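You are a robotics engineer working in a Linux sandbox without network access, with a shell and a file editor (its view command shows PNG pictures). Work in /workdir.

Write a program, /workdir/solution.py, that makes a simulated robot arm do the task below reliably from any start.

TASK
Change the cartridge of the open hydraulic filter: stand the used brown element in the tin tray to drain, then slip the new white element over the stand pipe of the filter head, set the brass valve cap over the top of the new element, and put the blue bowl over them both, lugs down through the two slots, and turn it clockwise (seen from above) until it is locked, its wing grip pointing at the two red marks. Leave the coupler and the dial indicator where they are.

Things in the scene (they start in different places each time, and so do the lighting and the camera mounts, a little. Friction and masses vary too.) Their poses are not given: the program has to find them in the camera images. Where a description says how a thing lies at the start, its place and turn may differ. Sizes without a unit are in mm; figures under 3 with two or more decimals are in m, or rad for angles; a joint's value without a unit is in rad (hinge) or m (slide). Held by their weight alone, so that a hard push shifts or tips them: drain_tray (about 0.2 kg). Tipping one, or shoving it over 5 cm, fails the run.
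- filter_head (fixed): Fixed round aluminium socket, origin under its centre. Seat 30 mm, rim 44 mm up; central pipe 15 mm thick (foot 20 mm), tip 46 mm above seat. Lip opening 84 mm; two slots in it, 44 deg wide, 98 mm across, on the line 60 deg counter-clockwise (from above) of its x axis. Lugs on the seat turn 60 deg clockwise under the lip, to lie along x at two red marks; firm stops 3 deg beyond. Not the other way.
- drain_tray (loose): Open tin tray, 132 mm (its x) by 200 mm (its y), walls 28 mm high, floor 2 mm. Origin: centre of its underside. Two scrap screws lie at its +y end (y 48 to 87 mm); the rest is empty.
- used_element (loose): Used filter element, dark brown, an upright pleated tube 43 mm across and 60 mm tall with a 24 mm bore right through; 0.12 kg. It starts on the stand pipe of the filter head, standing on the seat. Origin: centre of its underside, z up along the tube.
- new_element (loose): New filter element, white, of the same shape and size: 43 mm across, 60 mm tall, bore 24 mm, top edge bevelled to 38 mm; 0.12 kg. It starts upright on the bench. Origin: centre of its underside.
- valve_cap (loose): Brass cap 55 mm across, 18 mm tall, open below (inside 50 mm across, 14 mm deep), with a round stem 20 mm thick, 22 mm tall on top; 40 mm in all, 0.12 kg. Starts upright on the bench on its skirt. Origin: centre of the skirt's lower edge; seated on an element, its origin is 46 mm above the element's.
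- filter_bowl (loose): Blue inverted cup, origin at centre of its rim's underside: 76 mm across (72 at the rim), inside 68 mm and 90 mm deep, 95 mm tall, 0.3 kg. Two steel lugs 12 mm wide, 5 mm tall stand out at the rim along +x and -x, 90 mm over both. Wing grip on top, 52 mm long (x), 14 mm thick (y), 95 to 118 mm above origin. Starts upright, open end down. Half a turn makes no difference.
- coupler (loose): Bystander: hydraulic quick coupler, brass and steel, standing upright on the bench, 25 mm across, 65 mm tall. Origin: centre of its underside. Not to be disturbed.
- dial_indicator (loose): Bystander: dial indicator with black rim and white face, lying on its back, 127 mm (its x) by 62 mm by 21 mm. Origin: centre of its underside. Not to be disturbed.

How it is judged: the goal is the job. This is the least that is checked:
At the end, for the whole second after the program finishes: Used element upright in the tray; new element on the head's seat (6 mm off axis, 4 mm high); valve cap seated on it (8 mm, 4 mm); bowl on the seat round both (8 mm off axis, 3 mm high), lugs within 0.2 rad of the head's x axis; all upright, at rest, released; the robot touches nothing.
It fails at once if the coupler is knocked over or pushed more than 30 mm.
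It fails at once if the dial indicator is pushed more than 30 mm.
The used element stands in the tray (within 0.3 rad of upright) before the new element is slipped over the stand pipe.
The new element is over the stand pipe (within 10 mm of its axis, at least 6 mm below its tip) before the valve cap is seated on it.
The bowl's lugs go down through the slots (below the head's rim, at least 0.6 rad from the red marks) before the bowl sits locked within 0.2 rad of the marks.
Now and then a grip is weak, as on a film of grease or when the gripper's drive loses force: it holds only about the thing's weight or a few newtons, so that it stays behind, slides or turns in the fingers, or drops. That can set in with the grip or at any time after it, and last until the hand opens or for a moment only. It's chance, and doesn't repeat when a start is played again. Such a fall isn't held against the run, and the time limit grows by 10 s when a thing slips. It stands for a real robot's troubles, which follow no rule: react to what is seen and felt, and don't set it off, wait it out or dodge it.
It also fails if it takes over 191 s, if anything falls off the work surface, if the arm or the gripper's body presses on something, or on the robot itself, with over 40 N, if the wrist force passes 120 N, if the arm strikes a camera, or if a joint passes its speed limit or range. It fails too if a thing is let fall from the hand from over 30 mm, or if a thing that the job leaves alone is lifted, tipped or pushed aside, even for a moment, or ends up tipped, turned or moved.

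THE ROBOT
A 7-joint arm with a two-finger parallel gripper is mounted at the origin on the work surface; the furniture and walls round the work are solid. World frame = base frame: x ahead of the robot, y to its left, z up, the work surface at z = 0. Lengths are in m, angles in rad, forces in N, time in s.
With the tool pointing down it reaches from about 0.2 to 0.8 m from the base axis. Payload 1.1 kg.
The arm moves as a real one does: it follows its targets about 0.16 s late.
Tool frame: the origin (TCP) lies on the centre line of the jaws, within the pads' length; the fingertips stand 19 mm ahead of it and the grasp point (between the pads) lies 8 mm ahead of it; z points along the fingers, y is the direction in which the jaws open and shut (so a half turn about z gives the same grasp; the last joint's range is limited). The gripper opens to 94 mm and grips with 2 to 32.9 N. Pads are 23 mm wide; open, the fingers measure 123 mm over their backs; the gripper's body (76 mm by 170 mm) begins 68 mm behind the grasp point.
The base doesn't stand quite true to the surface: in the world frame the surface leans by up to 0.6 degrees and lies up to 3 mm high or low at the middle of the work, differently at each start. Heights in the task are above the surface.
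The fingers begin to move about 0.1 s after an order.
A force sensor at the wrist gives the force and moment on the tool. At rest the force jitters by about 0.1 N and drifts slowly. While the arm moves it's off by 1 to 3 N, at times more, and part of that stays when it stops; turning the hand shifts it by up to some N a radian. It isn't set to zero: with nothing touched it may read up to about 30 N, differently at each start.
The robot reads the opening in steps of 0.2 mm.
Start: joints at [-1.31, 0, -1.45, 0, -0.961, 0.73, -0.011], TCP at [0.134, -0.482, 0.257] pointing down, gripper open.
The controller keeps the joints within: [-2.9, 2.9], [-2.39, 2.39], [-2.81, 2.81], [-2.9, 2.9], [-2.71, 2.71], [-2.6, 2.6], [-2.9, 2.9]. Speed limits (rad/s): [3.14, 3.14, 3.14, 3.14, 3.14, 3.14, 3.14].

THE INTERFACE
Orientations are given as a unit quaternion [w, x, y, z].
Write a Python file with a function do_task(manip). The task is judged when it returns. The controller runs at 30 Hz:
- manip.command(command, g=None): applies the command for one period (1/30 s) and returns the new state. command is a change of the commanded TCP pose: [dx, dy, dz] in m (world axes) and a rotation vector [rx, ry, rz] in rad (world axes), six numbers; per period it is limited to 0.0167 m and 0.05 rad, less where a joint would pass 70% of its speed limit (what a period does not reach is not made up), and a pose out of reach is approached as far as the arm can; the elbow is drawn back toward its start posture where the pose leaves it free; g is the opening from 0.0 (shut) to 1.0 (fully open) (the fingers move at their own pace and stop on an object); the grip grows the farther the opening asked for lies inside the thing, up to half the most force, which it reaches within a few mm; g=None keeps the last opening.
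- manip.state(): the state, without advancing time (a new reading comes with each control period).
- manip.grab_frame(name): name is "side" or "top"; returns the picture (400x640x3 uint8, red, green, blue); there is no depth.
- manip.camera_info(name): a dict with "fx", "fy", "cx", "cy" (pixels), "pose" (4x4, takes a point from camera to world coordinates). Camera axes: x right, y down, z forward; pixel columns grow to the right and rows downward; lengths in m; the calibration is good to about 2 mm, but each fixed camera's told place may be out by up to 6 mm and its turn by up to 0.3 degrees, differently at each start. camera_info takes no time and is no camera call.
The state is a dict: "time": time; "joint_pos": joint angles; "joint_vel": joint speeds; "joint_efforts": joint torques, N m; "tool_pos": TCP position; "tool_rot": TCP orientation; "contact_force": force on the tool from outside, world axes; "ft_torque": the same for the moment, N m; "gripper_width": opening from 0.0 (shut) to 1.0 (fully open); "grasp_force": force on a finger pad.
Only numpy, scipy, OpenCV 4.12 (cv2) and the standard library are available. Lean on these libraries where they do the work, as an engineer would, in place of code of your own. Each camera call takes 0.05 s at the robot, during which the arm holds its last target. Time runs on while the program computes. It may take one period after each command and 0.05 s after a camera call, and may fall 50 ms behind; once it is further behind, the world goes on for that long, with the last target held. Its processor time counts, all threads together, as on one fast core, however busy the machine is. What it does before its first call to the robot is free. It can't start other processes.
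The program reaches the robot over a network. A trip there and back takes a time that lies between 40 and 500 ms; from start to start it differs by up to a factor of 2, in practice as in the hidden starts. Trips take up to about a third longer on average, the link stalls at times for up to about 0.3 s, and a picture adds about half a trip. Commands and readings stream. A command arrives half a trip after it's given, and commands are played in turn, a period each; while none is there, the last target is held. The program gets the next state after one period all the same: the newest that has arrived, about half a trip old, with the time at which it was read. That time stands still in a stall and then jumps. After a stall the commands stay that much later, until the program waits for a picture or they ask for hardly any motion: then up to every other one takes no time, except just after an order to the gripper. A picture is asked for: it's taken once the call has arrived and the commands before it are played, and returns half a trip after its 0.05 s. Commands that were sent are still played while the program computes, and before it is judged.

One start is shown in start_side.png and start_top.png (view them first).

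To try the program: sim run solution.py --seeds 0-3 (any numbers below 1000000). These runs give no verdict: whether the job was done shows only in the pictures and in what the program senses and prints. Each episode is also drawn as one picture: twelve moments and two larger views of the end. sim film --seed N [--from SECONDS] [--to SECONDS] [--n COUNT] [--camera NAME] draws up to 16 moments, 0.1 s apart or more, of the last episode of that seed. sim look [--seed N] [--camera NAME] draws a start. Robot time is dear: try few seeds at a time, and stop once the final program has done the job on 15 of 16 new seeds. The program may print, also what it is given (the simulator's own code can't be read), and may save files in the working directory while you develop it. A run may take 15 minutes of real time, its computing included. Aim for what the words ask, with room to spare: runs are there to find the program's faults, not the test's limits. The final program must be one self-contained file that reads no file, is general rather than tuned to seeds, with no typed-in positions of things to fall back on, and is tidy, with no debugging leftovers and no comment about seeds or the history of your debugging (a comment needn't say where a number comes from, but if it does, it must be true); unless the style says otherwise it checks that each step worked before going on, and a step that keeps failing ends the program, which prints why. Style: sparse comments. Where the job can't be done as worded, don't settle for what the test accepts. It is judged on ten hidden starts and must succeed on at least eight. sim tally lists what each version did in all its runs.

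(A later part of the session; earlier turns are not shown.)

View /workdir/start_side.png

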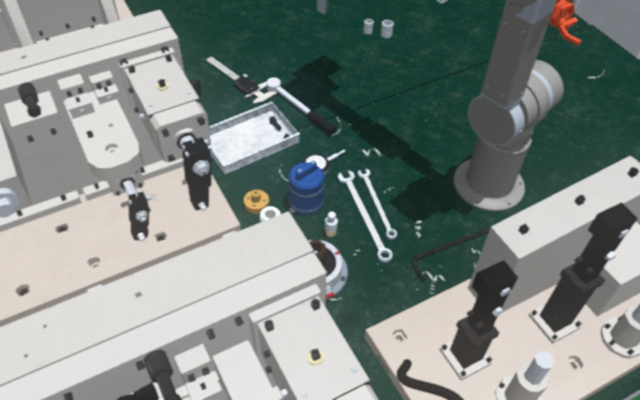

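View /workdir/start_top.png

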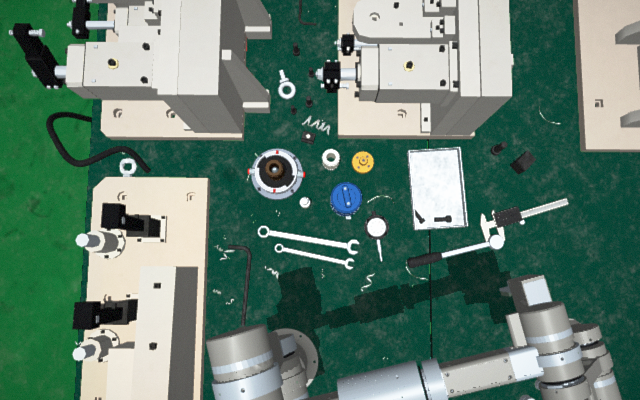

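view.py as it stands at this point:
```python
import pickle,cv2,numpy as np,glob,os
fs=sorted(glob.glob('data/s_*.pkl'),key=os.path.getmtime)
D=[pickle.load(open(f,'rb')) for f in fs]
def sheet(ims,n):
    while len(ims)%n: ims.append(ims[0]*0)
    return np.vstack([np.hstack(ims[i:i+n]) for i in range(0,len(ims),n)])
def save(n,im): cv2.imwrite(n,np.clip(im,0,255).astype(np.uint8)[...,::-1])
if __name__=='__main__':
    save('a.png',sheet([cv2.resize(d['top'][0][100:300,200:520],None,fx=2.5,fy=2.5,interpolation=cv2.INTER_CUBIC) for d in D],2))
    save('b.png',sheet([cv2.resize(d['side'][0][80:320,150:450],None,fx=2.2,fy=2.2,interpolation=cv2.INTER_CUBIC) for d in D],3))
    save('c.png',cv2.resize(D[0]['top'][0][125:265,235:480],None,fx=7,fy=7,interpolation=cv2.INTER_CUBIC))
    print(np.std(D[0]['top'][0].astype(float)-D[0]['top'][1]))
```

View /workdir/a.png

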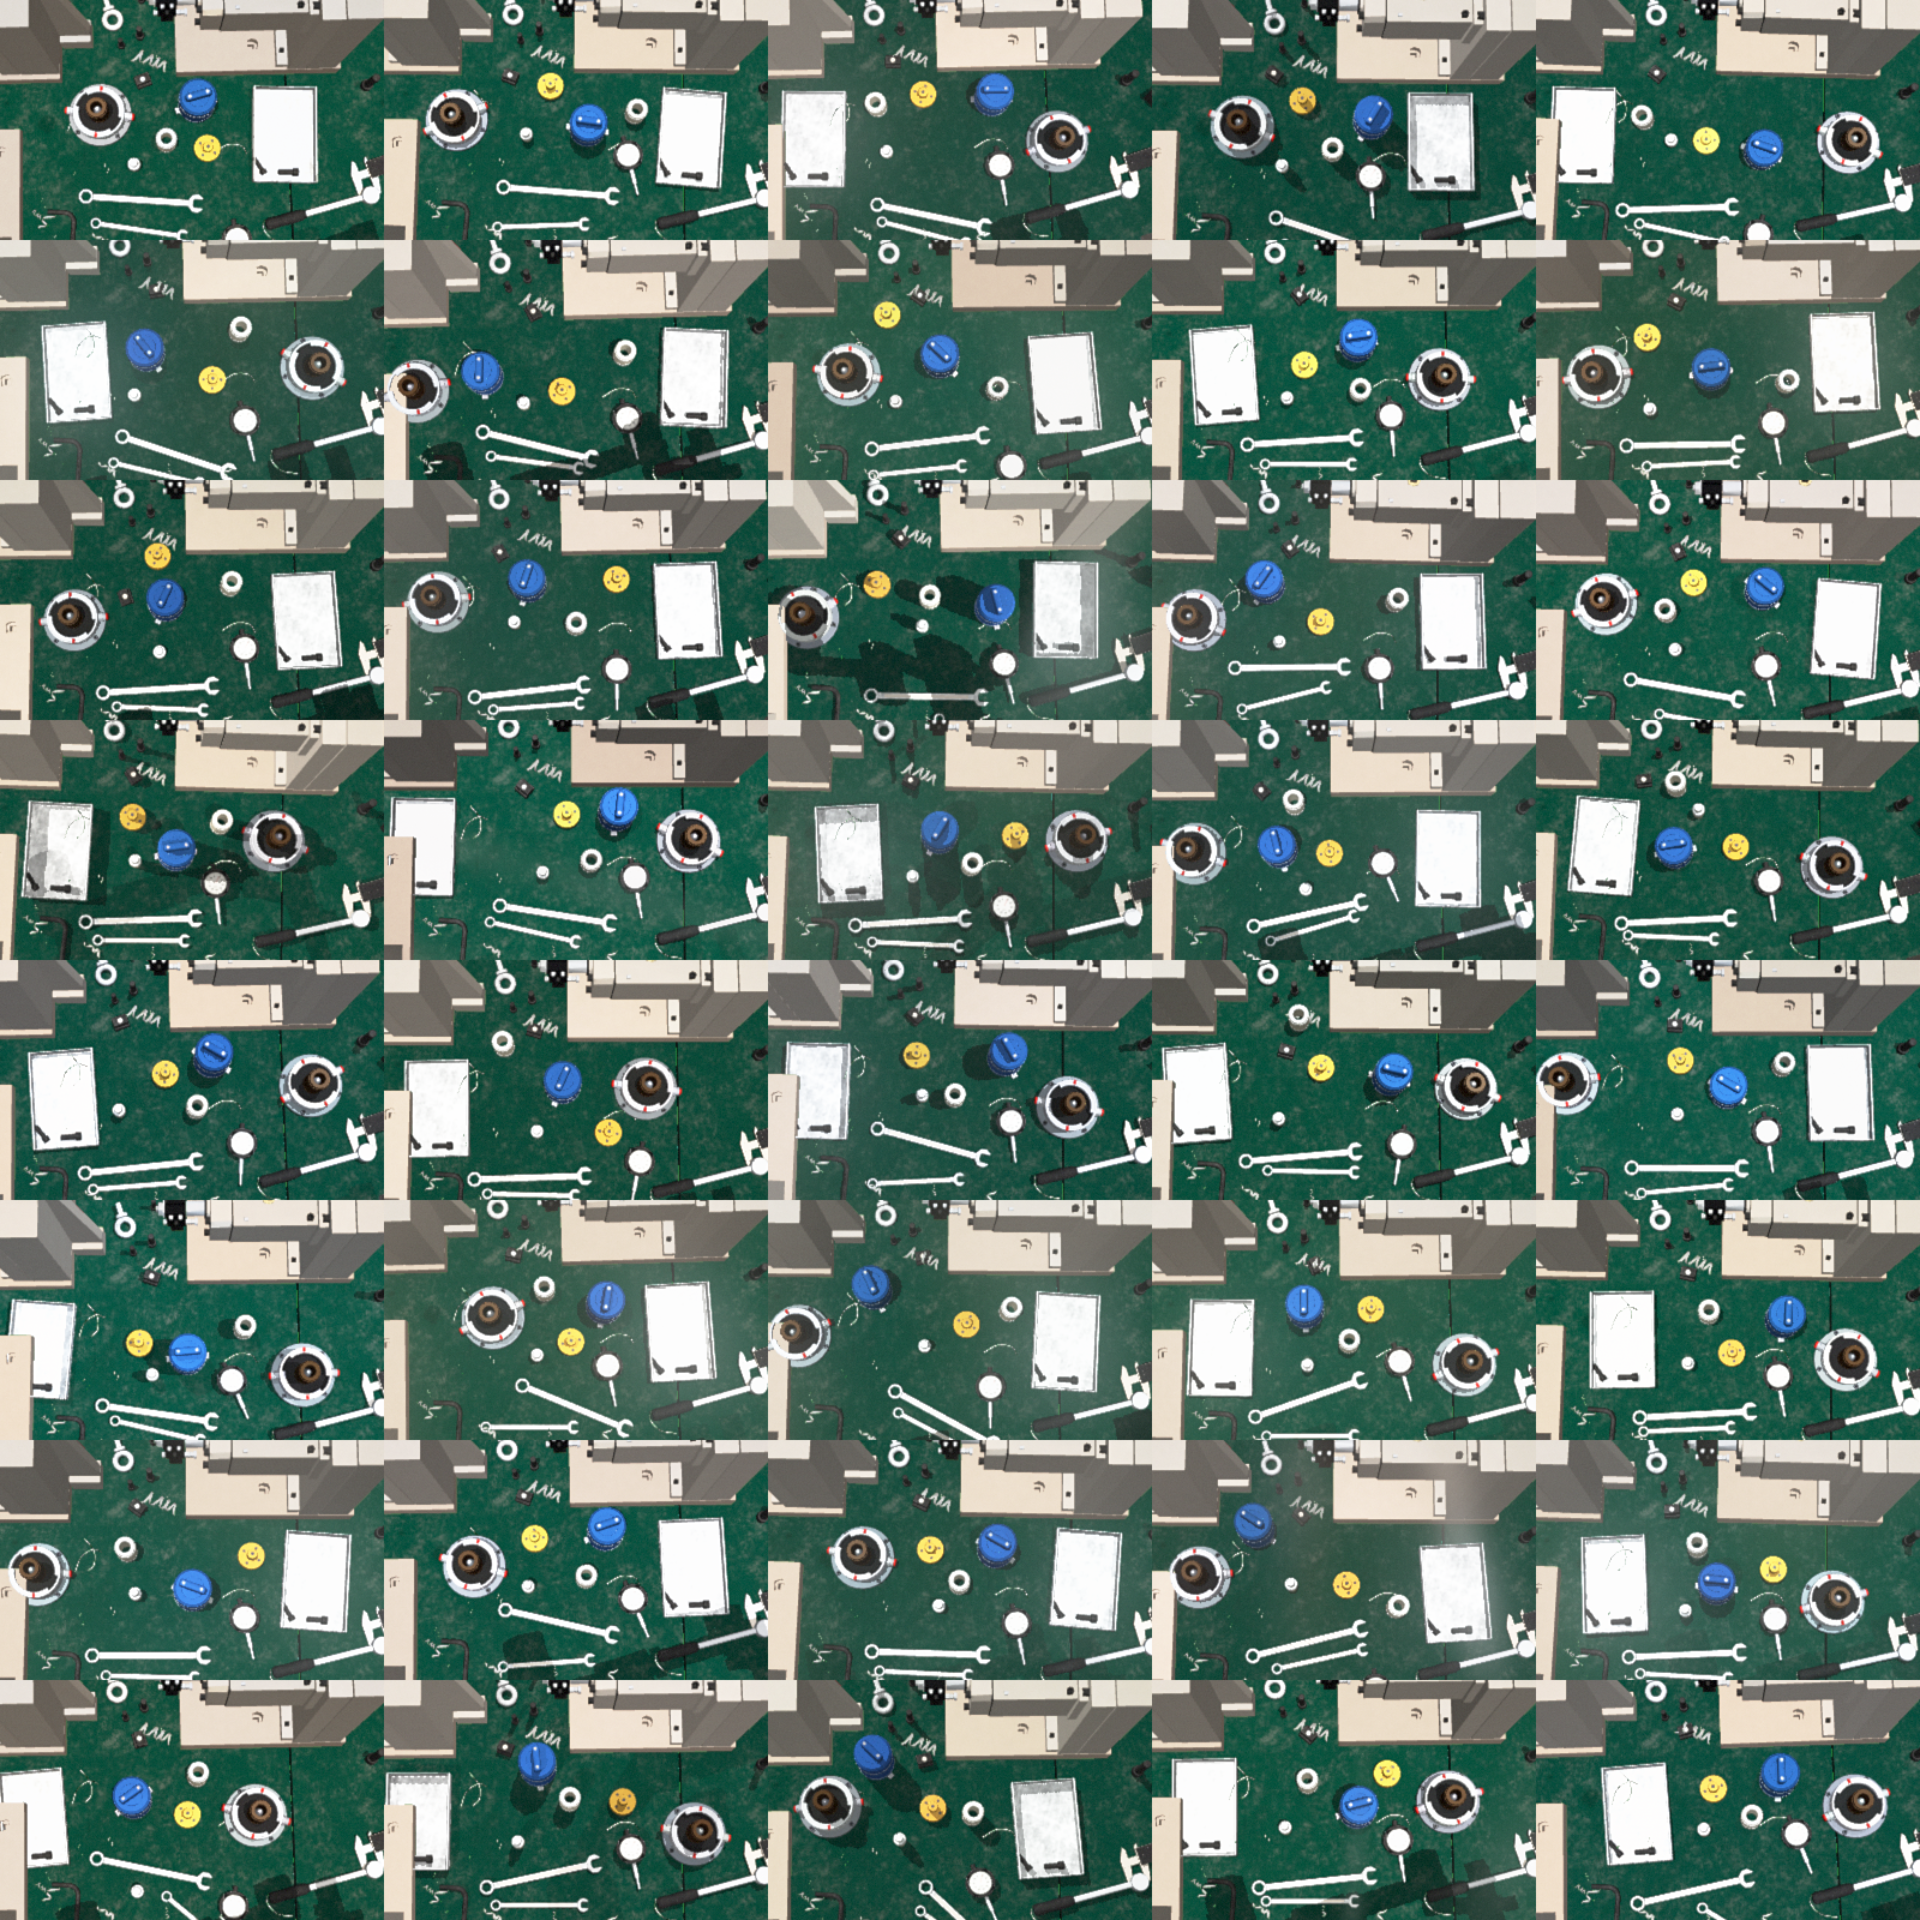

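```bash
cd /workdir; cat > poses.py <<'E'
from view import *
from scipy.optimize import least_squares
from scipy.spatial.transform import Rotation as R
ref=D[5];I=ref['top_info'];P=I['pose'];sift=cv2.SIFT_create(contrastThreshold=.015)
m=np.zeros((400,640),np.uint8);m[95:260,30:640]=255;m[:330,200:330]=255;m[190:,60:165]=0
k0,d0=sift.detectAndCompute(ref['top'][0],m)
out=[(i,d['top'][0],d['top_info']) for i,d in enumerate(D)]
for s in range(8,48):
    im=cv2.imread('looks/%d.png'%s)[...,::-1].copy();k,d=sift.detectAndCompute(im,None)
    g=[a for a,b in cv2.BFMatcher().knnMatch(d0,d,2) if a.distance<.75*b.distance]
    a=np.array([k0[x.queryIdx].pt for x in g]);b=np.array([k[x.trainIdx].pt for x in g])
    H,inl=cv2.findHomography(a,b,cv2.RANSAC,1.5);a,b=a[inl[:,0]>0],b[inl[:,0]>0]
    r=np.c_[(a-[I['cx'],I['cy']])/I['fx'],np.ones(len(a))]@P[:3,:3].T;X=P[:3,3]-r*P[2,3]/r[:,2:]
    def pose(x):
        T=P.copy();T[:3,:3]=R.from_rotvec(x[:3]).as_matrix()@P[:3,:3];T[:3,3]+=x[3:];return T
    def f(x):
        T=pose(x);c=(X-T[:3,3])@T[:3,:3];return np.r_[(c[:,:2]/c[:,2:]*I['fx']+[I['cx'],I['cy']]-b).ravel(),(T[:3,3]-[.245,-.112,1.368])*50]
    out.append((s,im,dict(I,pose=pose(least_squares(f,np.zeros(6)).x))))
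pickle.dump(out,open('data/set.pkl','wb'))
E
python3 poses.py
cat > p1.py <<'E'
"""Changes the cartridge of the hydraulic filter.

The top camera finds the things. Its mounting error is taken out with two points that the hand
knows by touch: the stand pipe, and the used element where the hand has stood it in the tray.
"""
from dataclasses import dataclass
from itertools import product

import cv2
import numpy as np
from scipy.ndimage import map_coordinates
from scipy.optimize import least_squares
from scipy.spatial.transform import Rotation

SEAT, RIM, PIPE_TIP, PIPE_WIDTH = 0.030, 0.044, 0.076, 0.015
SLOT_ANGLE = np.radians(60)
TRAY_FLOOR, TRAY_WALL = 0.002, 0.028
CAP_SEAT = SEAT + 0.046
SEARCH_LOW, SEARCH_HIGH = np.array([0.12, -0.56]), np.array([0.66, 0.32])


@dataclass(frozen=True)
class Part:
    name: str
    colour: str
    outline: tuple   # (radius, height) of the circles that span its silhouette
    face: tuple      # inner radius, outer radius and height of the face seen from above
    height: float
    width: float     # where it is gripped
    tip: float       # height of the fingertips on it


TUBE = ((0.0215, 0.0), (0.0215, 0.056), (0.019, 0.060))
USED = Part("used element", "brown", TUBE, (0.012, 0.0215, 0.060), 0.060, 0.043, 0.032)
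NEW = Part("new element", "white", TUBE, (0.012, 0.0215, 0.060), 0.060, 0.043, 0.030)
CAP = Part("valve cap", "brass", ((0.0275, 0.0), (0.0275, 0.018)), (0.0, 0.0275, 0.018),
           0.040, 0.020, 0.021)
BOWL = Part("bowl", "blue", ((0.036, 0.0), (0.038, 0.012), (0.038, 0.094)), (0.0, 0.038, 0.095),
            0.118, 0.014, 0.098)


class Failure(Exception):
    """The job cannot go on."""


class Setback(Exception):
    """A step went wrong and may be tried again."""


def unit(angle):
    return np.stack([np.cos(angle), np.sin(angle)], axis=-1)


def wrap_half(angle):
    return (angle + np.pi / 2) % np.pi - np.pi / 2


def distance(a, b):
    return float(np.linalg.norm(np.subtract(a, b)))


# ---------------------------------------------------------------- seeing

class View:
    """One top picture. Positions are in the world frame as the camera's calibration tells it."""
    CELL = 0.002

    def __init__(self, image, info):
        self.origin, self.axes = info["pose"][:3, 3], info["pose"][:3, :3]
        self.focal = np.array([info["fx"], info["fy"]])
        self.centre = np.array([info["cx"], info["cy"]])
        xs, ys = (np.arange(a, b, self.CELL) for a, b in zip(SEARCH_LOW, SEARCH_HIGH))
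        self.grid = np.stack(np.meshgrid(xs, ys, indexing="ij"), axis=-1)
        r, g, b = cv2.split(image.astype(np.float32))
        grey = np.minimum(np.minimum(r, g), b)
        bench = float(np.median(self.plan(grey, 0.0)))
        self.maps = {
            "grey": grey / 255,
            "red": (r - np.maximum(g, b)) / 255,
            "white": np.clip((grey - bench) / (190 - bench), 0, 1) * np.clip((80 - r + b) / 30, 0, 1),
            "brass": np.clip((np.minimum(r, g) - b - 15) / 55, 0, 1),
            "blue": np.clip((b - np.maximum(r, g)) / 45, 0, 1),
            "brown": np.clip((r - g - 4) / 16, 0, 1) * np.clip((170 - r) / 30, 0, 1),
            "dark": np.clip((150 - grey) / 100, 0, 1),
        }

    def pixel(self, xy, z):
        points = np.concatenate([xy, np.full(xy.shape[:-1] + (1,), z)], axis=-1)
        local = (points - self.origin) @ self.axes
        return local[..., :2] / local[..., 2:] * self.focal + self.centre

    def sample(self, name, xy, z):
        uv = self.pixel(xy, z)
        return map_coordinates(self.maps[name], [uv[..., 1], uv[..., 0]], order=1, mode="nearest")

    def plan(self, image, z):
        return cv2.remap(image, self.pixel(self.grid, z).astype(np.float32), None, cv2.INTER_LINEAR)

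    def patch(self, reach):
        n = int(np.ceil(reach / self.CELL))
        return np.moveaxis(np.mgrid[-n:n + 1, -n:n + 1], 0, -1) * self.CELL

    def best_match(self, plan, zones, allowed=None):
        """Place and score where the weighted means over the (mask, weight) zones are highest."""
        kernel = sum(weight * mask / mask.sum() for mask, weight in zones).astype(np.float32)
        score = cv2.filter2D(plan, -1, kernel, borderType=cv2.BORDER_CONSTANT)
        score[self.grid[..., 0] > SEARCH_HIGH[0] - 0.04] = -1
        if allowed is not None:
            score[~allowed] = -1
        index = np.unravel_index(score.argmax(), score.shape)
        return self.grid[index].copy(), float(score[index])

    def find_rings(self, name, z, rings, allowed=None):
        radius = np.linalg.norm(self.patch(max(ring[1] for ring in rings)), axis=-1)
        zones = [((radius >= a) & (radius <= b), weight) for a, b, weight in rings]
        return self.best_match(self.plan(self.maps[name], z), zones, allowed)

    def fit_outline(self, name, xy, circles, sign=1, angles=np.radians(np.arange(0, 360, 6))):
        """Fits the silhouette of upright circles; returns its axis and the share of it seen."""
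        normals = unit(angles)
        steps = np.arange(-0.007, 0.00701, 0.00025)
        for _ in range(3):
            # The silhouette as it falls on the plane z = 0.
            scales = [self.origin[2] / (self.origin[2] - z) for _, z in circles]
            rims = np.array([self.origin[:2] + k * (xy + radius * normals - self.origin[:2])
                             for (radius, _), k in zip(circles, scales)])
            edge = rims[(rims * normals).sum(-1).argmax(0), np.arange(len(angles))]
            profile = self.sample(name, edge[:, None] + steps[:, None] * normals[:, None], 0.0)
            fall = -sign * np.gradient(cv2.GaussianBlur(profile, (25, 1), 4), axis=1)
            offset, strength = steps[fall.argmax(1)], fall.max(1)
            good = strength > max(0.3 * np.median(strength), 0.008)
            if good.sum() < 10:
                return xy, 0.0
            model = np.c_[normals, np.ones(len(angles))][good]
            fit = least_squares(lambda x: model @ x - 1000 * offset[good], np.zeros(3),
                                lambda x: model.copy(), loss="cauchy", f_scale=0.8)
            xy = xy + fit.x[:2] / 1000 / np.mean(scales)
        return xy, float((np.abs(fit.fun) < 1.8).sum() / len(angles))

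    def head(self):
        """Axis of the filter head and the direction of its red marks."""
        xy, score = self.find_rings("grey", RIM, [(0.012, 0.039, -1), (0.043, 0.051, 1)])
        lip = [(0.042, RIM)]
        xy, _ = self.fit_outline("grey", xy, lip, -1)
        angles = np.radians(np.arange(0, 180, 0.5))
        radii = np.array([0.044, 0.046, 0.048, 0.050])
        red = self.sample("red", xy + np.r_[radii, -radii][:, None, None] * unit(angles), RIM).mean(0)
        peak = angles[red.argmax()]
        if score < 0.25 or red.max() - np.median(red) < 0.08:
            raise Failure("the filter head and its red marks are not to be seen")
        weights = np.maximum(red - 0.4 * red.max(), 0)
        yaw = peak + np.average(wrap_half(angles - peak), weights=weights)
        between_slots = yaw + SLOT_ANGLE + np.radians(np.r_[28:153:4, 208:333:4])
        return self.fit_outline("grey", xy, lip, -1, between_slots)[0], wrap_half(yaw)

    def tray(self):
        """Centre of the tray and the direction of its end with the screws."""
        plan, patch = self.plan(self.maps["white"], TRAY_WALL), self.patch(0.14)
        plan = np.minimum(2 * plan, 1)

        def match(yaw):
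            outside = np.maximum(np.abs(patch @ unit(yaw)) - 0.100,
                                 np.abs(patch @ unit(yaw + np.pi / 2)) - 0.066)
            zones = [(outside < 0, 0.6), (np.abs(outside + 0.005) < 0.005, 0.4),
                     (np.abs(outside - 0.007) < 0.005, -0.8)]
            return (*self.best_match(plan, zones), yaw)

        yaw = max(map(match, np.radians(np.arange(0, 180, 10))), key=lambda m: m[1])[2]
        xy, score, yaw = max(map(match, yaw + np.radians(np.arange(-6, 7, 2))), key=lambda m: m[1])
        if score < 0.45:
            raise Failure("the tray is not to be seen")
        along, across = np.mgrid[0.050:0.086:0.002, -0.052:0.053:0.002]
        end = along[..., None] * unit(yaw) + across[..., None] * unit(yaw + np.pi / 2)
        ahead, behind = (np.percentile(self.sample("grey", xy + s * end, 0.006), 4) for s in (1, -1))
        return xy, yaw if ahead < behind else yaw + np.pi

    def coupler(self):
        return self.find_rings("white", 0.045, [(0, 0.012, 1), (0.019, 0.028, -1.5)])[0]

    def dial(self):
        return self.find_rings("white", 0.021, [(0, 0.010, 0.5), (0.010, 0.021, 1), (0.026, 0.031, -1)])[0]

    def find(self, part, base=0.0, near=None):
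        """Axis of the part standing upright at the height `base`, or None."""
        inner, outer, z = part.face
        rings = [(inner, outer, 1), (outer + 0.006, outer + 0.012, -0.7)]
        if inner:
            rings.append((0, inner - 0.003, -0.5))
        allowed = None if near is None else np.linalg.norm(self.grid - near, axis=-1) < 0.015
        xy, score = self.find_rings(part.colour, base + z, rings, allowed)
        xy, seen = self.fit_outline("dark" if part is USED else part.colour, xy,
                                    [(radius, base + height) for radius, height in part.outline])
        self.dbg = (round(score, 2), round(seen, 2))
        return xy if score > 0.35 and seen > 0.6 else None

    def wing(self, xy, base):
        """Direction of the bowl's wing grip, from the two bright studs on it."""
        angles = np.radians(np.arange(0, 180, 1.0))
        radii = np.arange(0.015, 0.0211, 0.001)
        points = xy + np.r_[radii, -radii][:, None, None] * unit(angles)
        bright = self.sample("grey", points, base + BOWL.height).mean(0)
        peak = angles[bright.argmax()]
        weights = np.maximum(bright - (bright.max() + np.median(bright)) / 2, 0)
        return wrap_half(peak + np.average(wrap_half(angles - peak), weights=weights))
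E
cat > tp.py <<'E'
from view import *
from p1 import *
import time
np.set_printoptions(precision=3,suppress=True)
ims=[]
for s,im,I in pickle.load(open('data/set.pkl','rb')):
    t=time.process_time();v=View(im,I);o=cv2.resize(im,None,fx=3,fy=3,interpolation=cv2.INTER_CUBIC)
    def poly(xy,z,c=(255,0,255)): cv2.polylines(o,[((v.pixel(xy,z)*3+1)*16).astype(np.int32)],True,c,1,cv2.LINE_AA,4)
    C=unit(np.arange(0,6.28,.1));h,hy=v.head();poly(h+.042*C,RIM);poly(h+np.outer([-.04,.04],unit(hy)),RIM)
    tr,ty=v.tray();poly(tr+np.array([[-.1,-.066],[.1,-.066],[.12,0],[.1,.066],[-.1,.066]])@np.array([unit(ty),unit(ty+np.pi/2)]),.028)
    poly(v.coupler()+.02*C,.045,(255,255,0));poly(v.dial()+.035*C,.02,(0,255,255));L=[]
    for p in (NEW,CAP,BOWL):
        x=v.find(p);L+=[x,v.dbg]
        if x is not None: poly(x+p.face[1]*C,p.face[2])
    poly(x+np.outer([-.035,.035],unit(v.wing(x,0))),.118)
    print(s,h,round(hy,2),tr,*L,round(time.process_time()-t,2))
    ims.append(cv2.resize(o[300:830,520:1480],None,fx=.5,fy=.5,interpolation=cv2.INTER_AREA))
save('a.png',sheet(ims[:24],4));save('b.png',sheet(ims[24:],4))
E
python3 tp.py
```

View /workdir/a.png

View /workdir/b.png

```text
0 [ 0.456 -0.421] -0.09 [0.414 0.156] [ 0.478 -0.151] (0.81, 0.92) [ 0.546 -0.005] (0.92, 1.0) [ 0.427 -0.251] (0.94, 0.97) 0.3
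1 [ 0.384 -0.383] -0.45 [0.436 0.088] [ 0.5   -0.075] (0.82, 0.93) [ 0.475 -0.278] (0.94, 1.0) [ 0.457 -0.177] (0.94, 0.95) 0.27
2 [ 0.468 -0.419] 0.23 [0.43  0.154] [ 0.494 -0.082] (0.8, 0.98) [0.486 0.013] (0.94, 1.0) [ 0.487 -0.179] (0.94, 0.93) 0.28
3 [ 0.433 -0.404] -0.34 [0.418 0.074] [ 0.486 -0.294] (0.74, 0.93) [ 0.411 -0.172] (0.93, 1.0) [ 0.507 -0.085] (0.94, 0.97) 0.29
4 [ 0.439 -0.394] -0.33 [0.41 0.19] [ 0.551 -0.037] (0.68, 0.97) [ 0.404 -0.264] (0.96, 1.0) [ 0.394 -0.163] (0.97, 0.93) 0.26
5 [ 0.435 -0.017] -0.46 [ 0.416 -0.376] [ 0.486 -0.132] (0.82, 0.78) [ 0.465 -0.213] (0.97, 0.98) [ 0.563 -0.063] (0.89, 0.97) 0.27
6 [0.419 0.092] -0.17 [ 0.414 -0.388] [ 0.556 -0.004] (0.75, 0.93) [ 0.499 -0.245] (0.94, 1.0) [ 0.436 -0.122] (0.95, 0.87) 0.27
7 [ 0.459 -0.396] 0.32 [0.422 0.078] [ 0.407 -0.148] (0.9, 0.85) [ 0.479 -0.266] (0.96, 1.0) [ 0.489 -0.094] (0.95, 0.98) 0.27
8 [0.479 0.036] -0.13 [ 0.424 -0.346] [ 0.418 -0.101] (0.85, 0.78) [ 0.401 -0.185] (0.95, 1.0) [ 0.494 -0.166] (0.91, 0.93) 0.28
9 [0.454 0.121] 0.42 [ 0.416 -0.37 ] [ 0.47  -0.255] (0.79, 0.92) [ 0.527 -0.076] (0.95, 1.0) [ 0.436 -0.155] (0.94, 0.95) 0.26
10 [ 0.4   -0.374] 0.34 [0.218 0.256] [0.486 0.003] (0.74, 0.98) [ 0.509 -0.094] (0.95, 1.0) [ 0.495 -0.24 ] (0.93, 1.0) 0.26
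11 [0.463 0.069] -0.38 [ 0.432 -0.338] [ 0.413 -0.118] (0.87, 0.85) [ 0.518 -0.055] (0.92, 1.0) [ 0.475 -0.198] (0.93, 0.97) 0.26
12 [ 0.418 -0.408] -0.39 [0.418 0.148] [0.458 0.024] (0.79, 0.9) [ 0.414 -0.109] (0.96, 1.0) [ 0.392 -0.225] (0.95, 0.83) 0.29
13 [ 0.416 -0.386] -0.5 [0.418 0.096] [ 0.496 -0.239] (0.78, 0.95) [ 0.397 -0.18 ] (0.95, 1.0) [ 0.454 -0.048] (0.94, 0.98) 0.28
14 [0.417 0.182] 0.21 [ 0.424 -0.386] [ 0.479 -0.247] (0.74, 0.95) [ 0.406 -0.117] (0.95, 1.0) [0.441 0.04 ] (0.94, 1.0) 0.26
15 [0.427 0.088] -0.16 [ 0.402 -0.35 ] [ 0.392 -0.215] (0.81, 0.72) [0.551 0.009] (0.95, 1.0) [ 0.454 -0.101] (0.93, 0.87) 0.27
16 [ 0.408 -0.341] -0.04 [0.42 0.11] [ 0.385 -0.173] (0.87, 0.9) [ 0.44  -0.057] (0.96, 1.0) [ 0.483 -0.169] (0.93, 0.92) 0.3
17 [0.414 0.122] 0.11 [ 0.43 -0.38] [ 0.393 -0.261] (0.79, 0.8) [0.493 0.021] (0.95, 1.0) [ 0.417 -0.108] (0.93, 0.85) 0.27
18 [0.419 0.11 ] 0.08 [ 0.408 -0.374] [ 0.487 -0.219] (0.73, 0.97) [ 0.553 -0.066] (0.95, 1.0) [ 0.45  -0.084] (0.94, 0.98) 0.27
19 [0.464 0.137] 0.1 [ 0.43  -0.386] [ 0.407 -0.153] (0.87, 0.88) [ 0.502 -0.241] (0.94, 1.0) [ 0.494 -0.056] (0.92, 0.95) 0.26
20 [0.426 0.156] 0.48 [0.218 0.258] [ 0.46 -0.1 ] (0.86, 1.0) [0.491 0.01 ] (0.92, 1.0) [ 0.435 -0.23 ] (0.94, 0.98) 0.29
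21 [0.428 0.155] -0.39 [ 0.434 -0.384] [ 0.476 -0.268] (0.81, 0.92) [ 0.43 -0.11] (0.94, 1.0) [0.503 0.004] (0.92, 0.97) 0.28
22 [0.466 0.115] 0.33 [ 0.416 -0.388] [ 0.45  -0.012] (0.85, 0.95) [ 0.513 -0.069] (0.96, 0.98) [ 0.493 -0.215] (0.93, 0.97) 0.27
23 [ 0.453 -0.337] -0.28 [0.42  0.114] [ 0.487 -0.224] (0.77, 0.98) [ 0.497 -0.038] (0.94, 1.0) [ 0.421 -0.13 ] (0.97, 0.98) 0.28
24 [ 0.442 -0.367] -0.42 [0.432 0.18 ] [ 0.4   -0.165] (0.91, 0.8) [ 0.498 -0.116] (0.94, 1.0) [ 0.499 -0.218] (0.93, 0.9) 0.29
25 [ 0.453 -0.404] 0.28 [0.418 0.072] [ 0.398 -0.182] (0.88, 0.85) [ 0.463 -0.274] (0.92, 1.0) [ 0.458 -0.114] (0.91, 0.97) 0.27
26 [0.437 0.16 ] -0.34 [ 0.42  -0.366] [ 0.54 -0.05] (0.72, 0.95) [ 0.435 -0.123] (0.93, 1.0) [ 0.442 -0.019] (0.95, 0.98) 0.25
27 [ 0.391 -0.383] -0.3 [0.426 0.096] [ 0.56  -0.051] (0.63, 0.9) [ 0.431 -0.179] (0.95, 1.0) [ 0.42  -0.052] (0.96, 0.98) 0.28
28 [ 0.435 -0.414] 0.45 [0.42  0.096] [ 0.395 -0.176] (0.86, 0.85) [ 0.468 -0.114] (0.94, 1.0) [ 0.494 -0.21 ] (0.91, 0.98) 0.27
29 [ 0.456 -0.289] -0.12 [0.416 0.144] [0.549 0.007] (0.67, 0.98) [ 0.364 -0.21 ] (0.94, 1.0) [ 0.462 -0.116] (0.95, 0.98) 0.27
30 [ 0.391 -0.365] -0.17 [0.218 0.256] [ 0.41  -0.129] (0.87, 0.87) [ 0.498 -0.047] (0.92, 1.0) [ 0.492 -0.234] (0.9, 0.97) 0.26
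31 [ 0.435 -0.413] -0.33 [0.424 0.148] [ 0.582 -0.061] (0.65, 0.88) [ 0.48  -0.107] (0.94, 1.0) [ 0.458 -0.252] (0.9, 0.95) 0.27
32 [0.457 0.179] 0.17 [ 0.432 -0.39 ] [ 0.491 -0.272] (0.78, 0.97) [ 0.504 -0.058] (0.94, 1.0) [ 0.439 -0.156] (0.96, 0.93) 0.27
33 [ 0.362 -0.361] 0.04 [0.218 0.256] [ 0.46  -0.242] (0.82, 0.93) [ 0.433 -0.023] (0.95, 1.0) [ 0.403 -0.124] (0.97, 1.0) 0.28
34 [0.452 0.021] 0.39 [ 0.408 -0.362] [ 0.505 -0.088] (0.86, 0.87) [ 0.396 -0.138] (0.95, 1.0) [ 0.468 -0.209] (0.92, 0.78) 0.27
35 [0.428 0.183] 0.4 [ 0.414 -0.368] [ 0.48  -0.254] (0.73, 0.9) [ 0.452 -0.164] (0.93, 1.0) [0.52  0.028] (0.89, 0.87) 0.27
36 [ 0.374 -0.381] 0.37 [0.414 0.12 ] [ 0.424 -0.143] (0.86, 0.87) [ 0.493 -0.19 ] (0.94, 1.0) [ 0.491 -0.054] (0.92, 0.9) 0.27
37 [ 0.389 -0.386] -0.44 [0.424 0.078] [ 0.483 -0.1  ] (0.83, 0.97) [ 0.4   -0.148] (0.95, 1.0) [ 0.47  -0.255] (0.93, 0.93) 0.29
38 [0.442 0.18 ] -0.01 [ 0.424 -0.388] [ 0.49  -0.004] (0.82, 0.92) [ 0.479 -0.261] (0.94, 1.0) [ 0.402 -0.14 ] (0.97, 0.88) 0.28
39 [0.435 0.077] -0.27 [ 0.422 -0.376] [ 0.406 -0.156] (0.88, 1.0) [ 0.491 -0.051] (0.96, 1.0) [ 0.499 -0.198] (0.93, 0.97) 0.27
40 [0.466 0.074] -0.17 [ 0.426 -0.382] [ 0.415 -0.127] (0.87, 0.92) [ 0.484 -0.066] (0.94, 1.0) [ 0.485 -0.201] (0.91, 0.97) 0.28
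41 [0.442 0.153] 0.1 [0.354 0.256] [ 0.378 -0.257] (0.82, 0.67) [ 0.425 -0.153] (0.93, 1.0) [0.541 0.034] (0.87, 0.95) 0.27
42 [ 0.393 -0.369] 0.28 [0.418 0.082] [ 0.502 -0.087] (0.79, 0.88) [ 0.458 -0.246] (0.94, 1.0) [ 0.418 -0.129] (0.93, 0.88) 0.26
43 [ 0.413 -0.278] -0.24 [0.416 0.182] [ 0.499 -0.159] (0.79, 0.9) [ 0.418 -0.136] (0.96, 1.0) [ 0.449 -0.025] (0.96, 0.95) 0.25
44 [ 0.382 -0.38 ] -0.17 [0.218 0.258] [ 0.456 -0.124] (0.87, 1.0) [ 0.452 -0.234] (0.91, 1.0) [ 0.524 -0.06 ] (0.92, 0.97) 0.25
45 [0.462 0.117] 0.09 [ 0.406 -0.332] [ 0.439 -0.18 ] (0.84, 0.98) [ 0.455 -0.097] (0.93, 1.0) [0.555 0.019] (0.86, 1.0) 0.28
46 [ 0.434 -0.349] 0.27 [0.43  0.152] [ 0.478 -0.06 ] (0.77, 0.88) [ 0.495 -0.225] (0.96, 1.0) [ 0.418 -0.161] (0.95, 0.97) 0.27
47 [ 0.425 -0.396] 0.35 [0.424 0.05 ] [ 0.408 -0.183] (0.84, 0.93) [ 0.472 -0.108] (0.94, 1.0) [ 0.485 -0.24 ] (0.92, 0.93) 0.25
```

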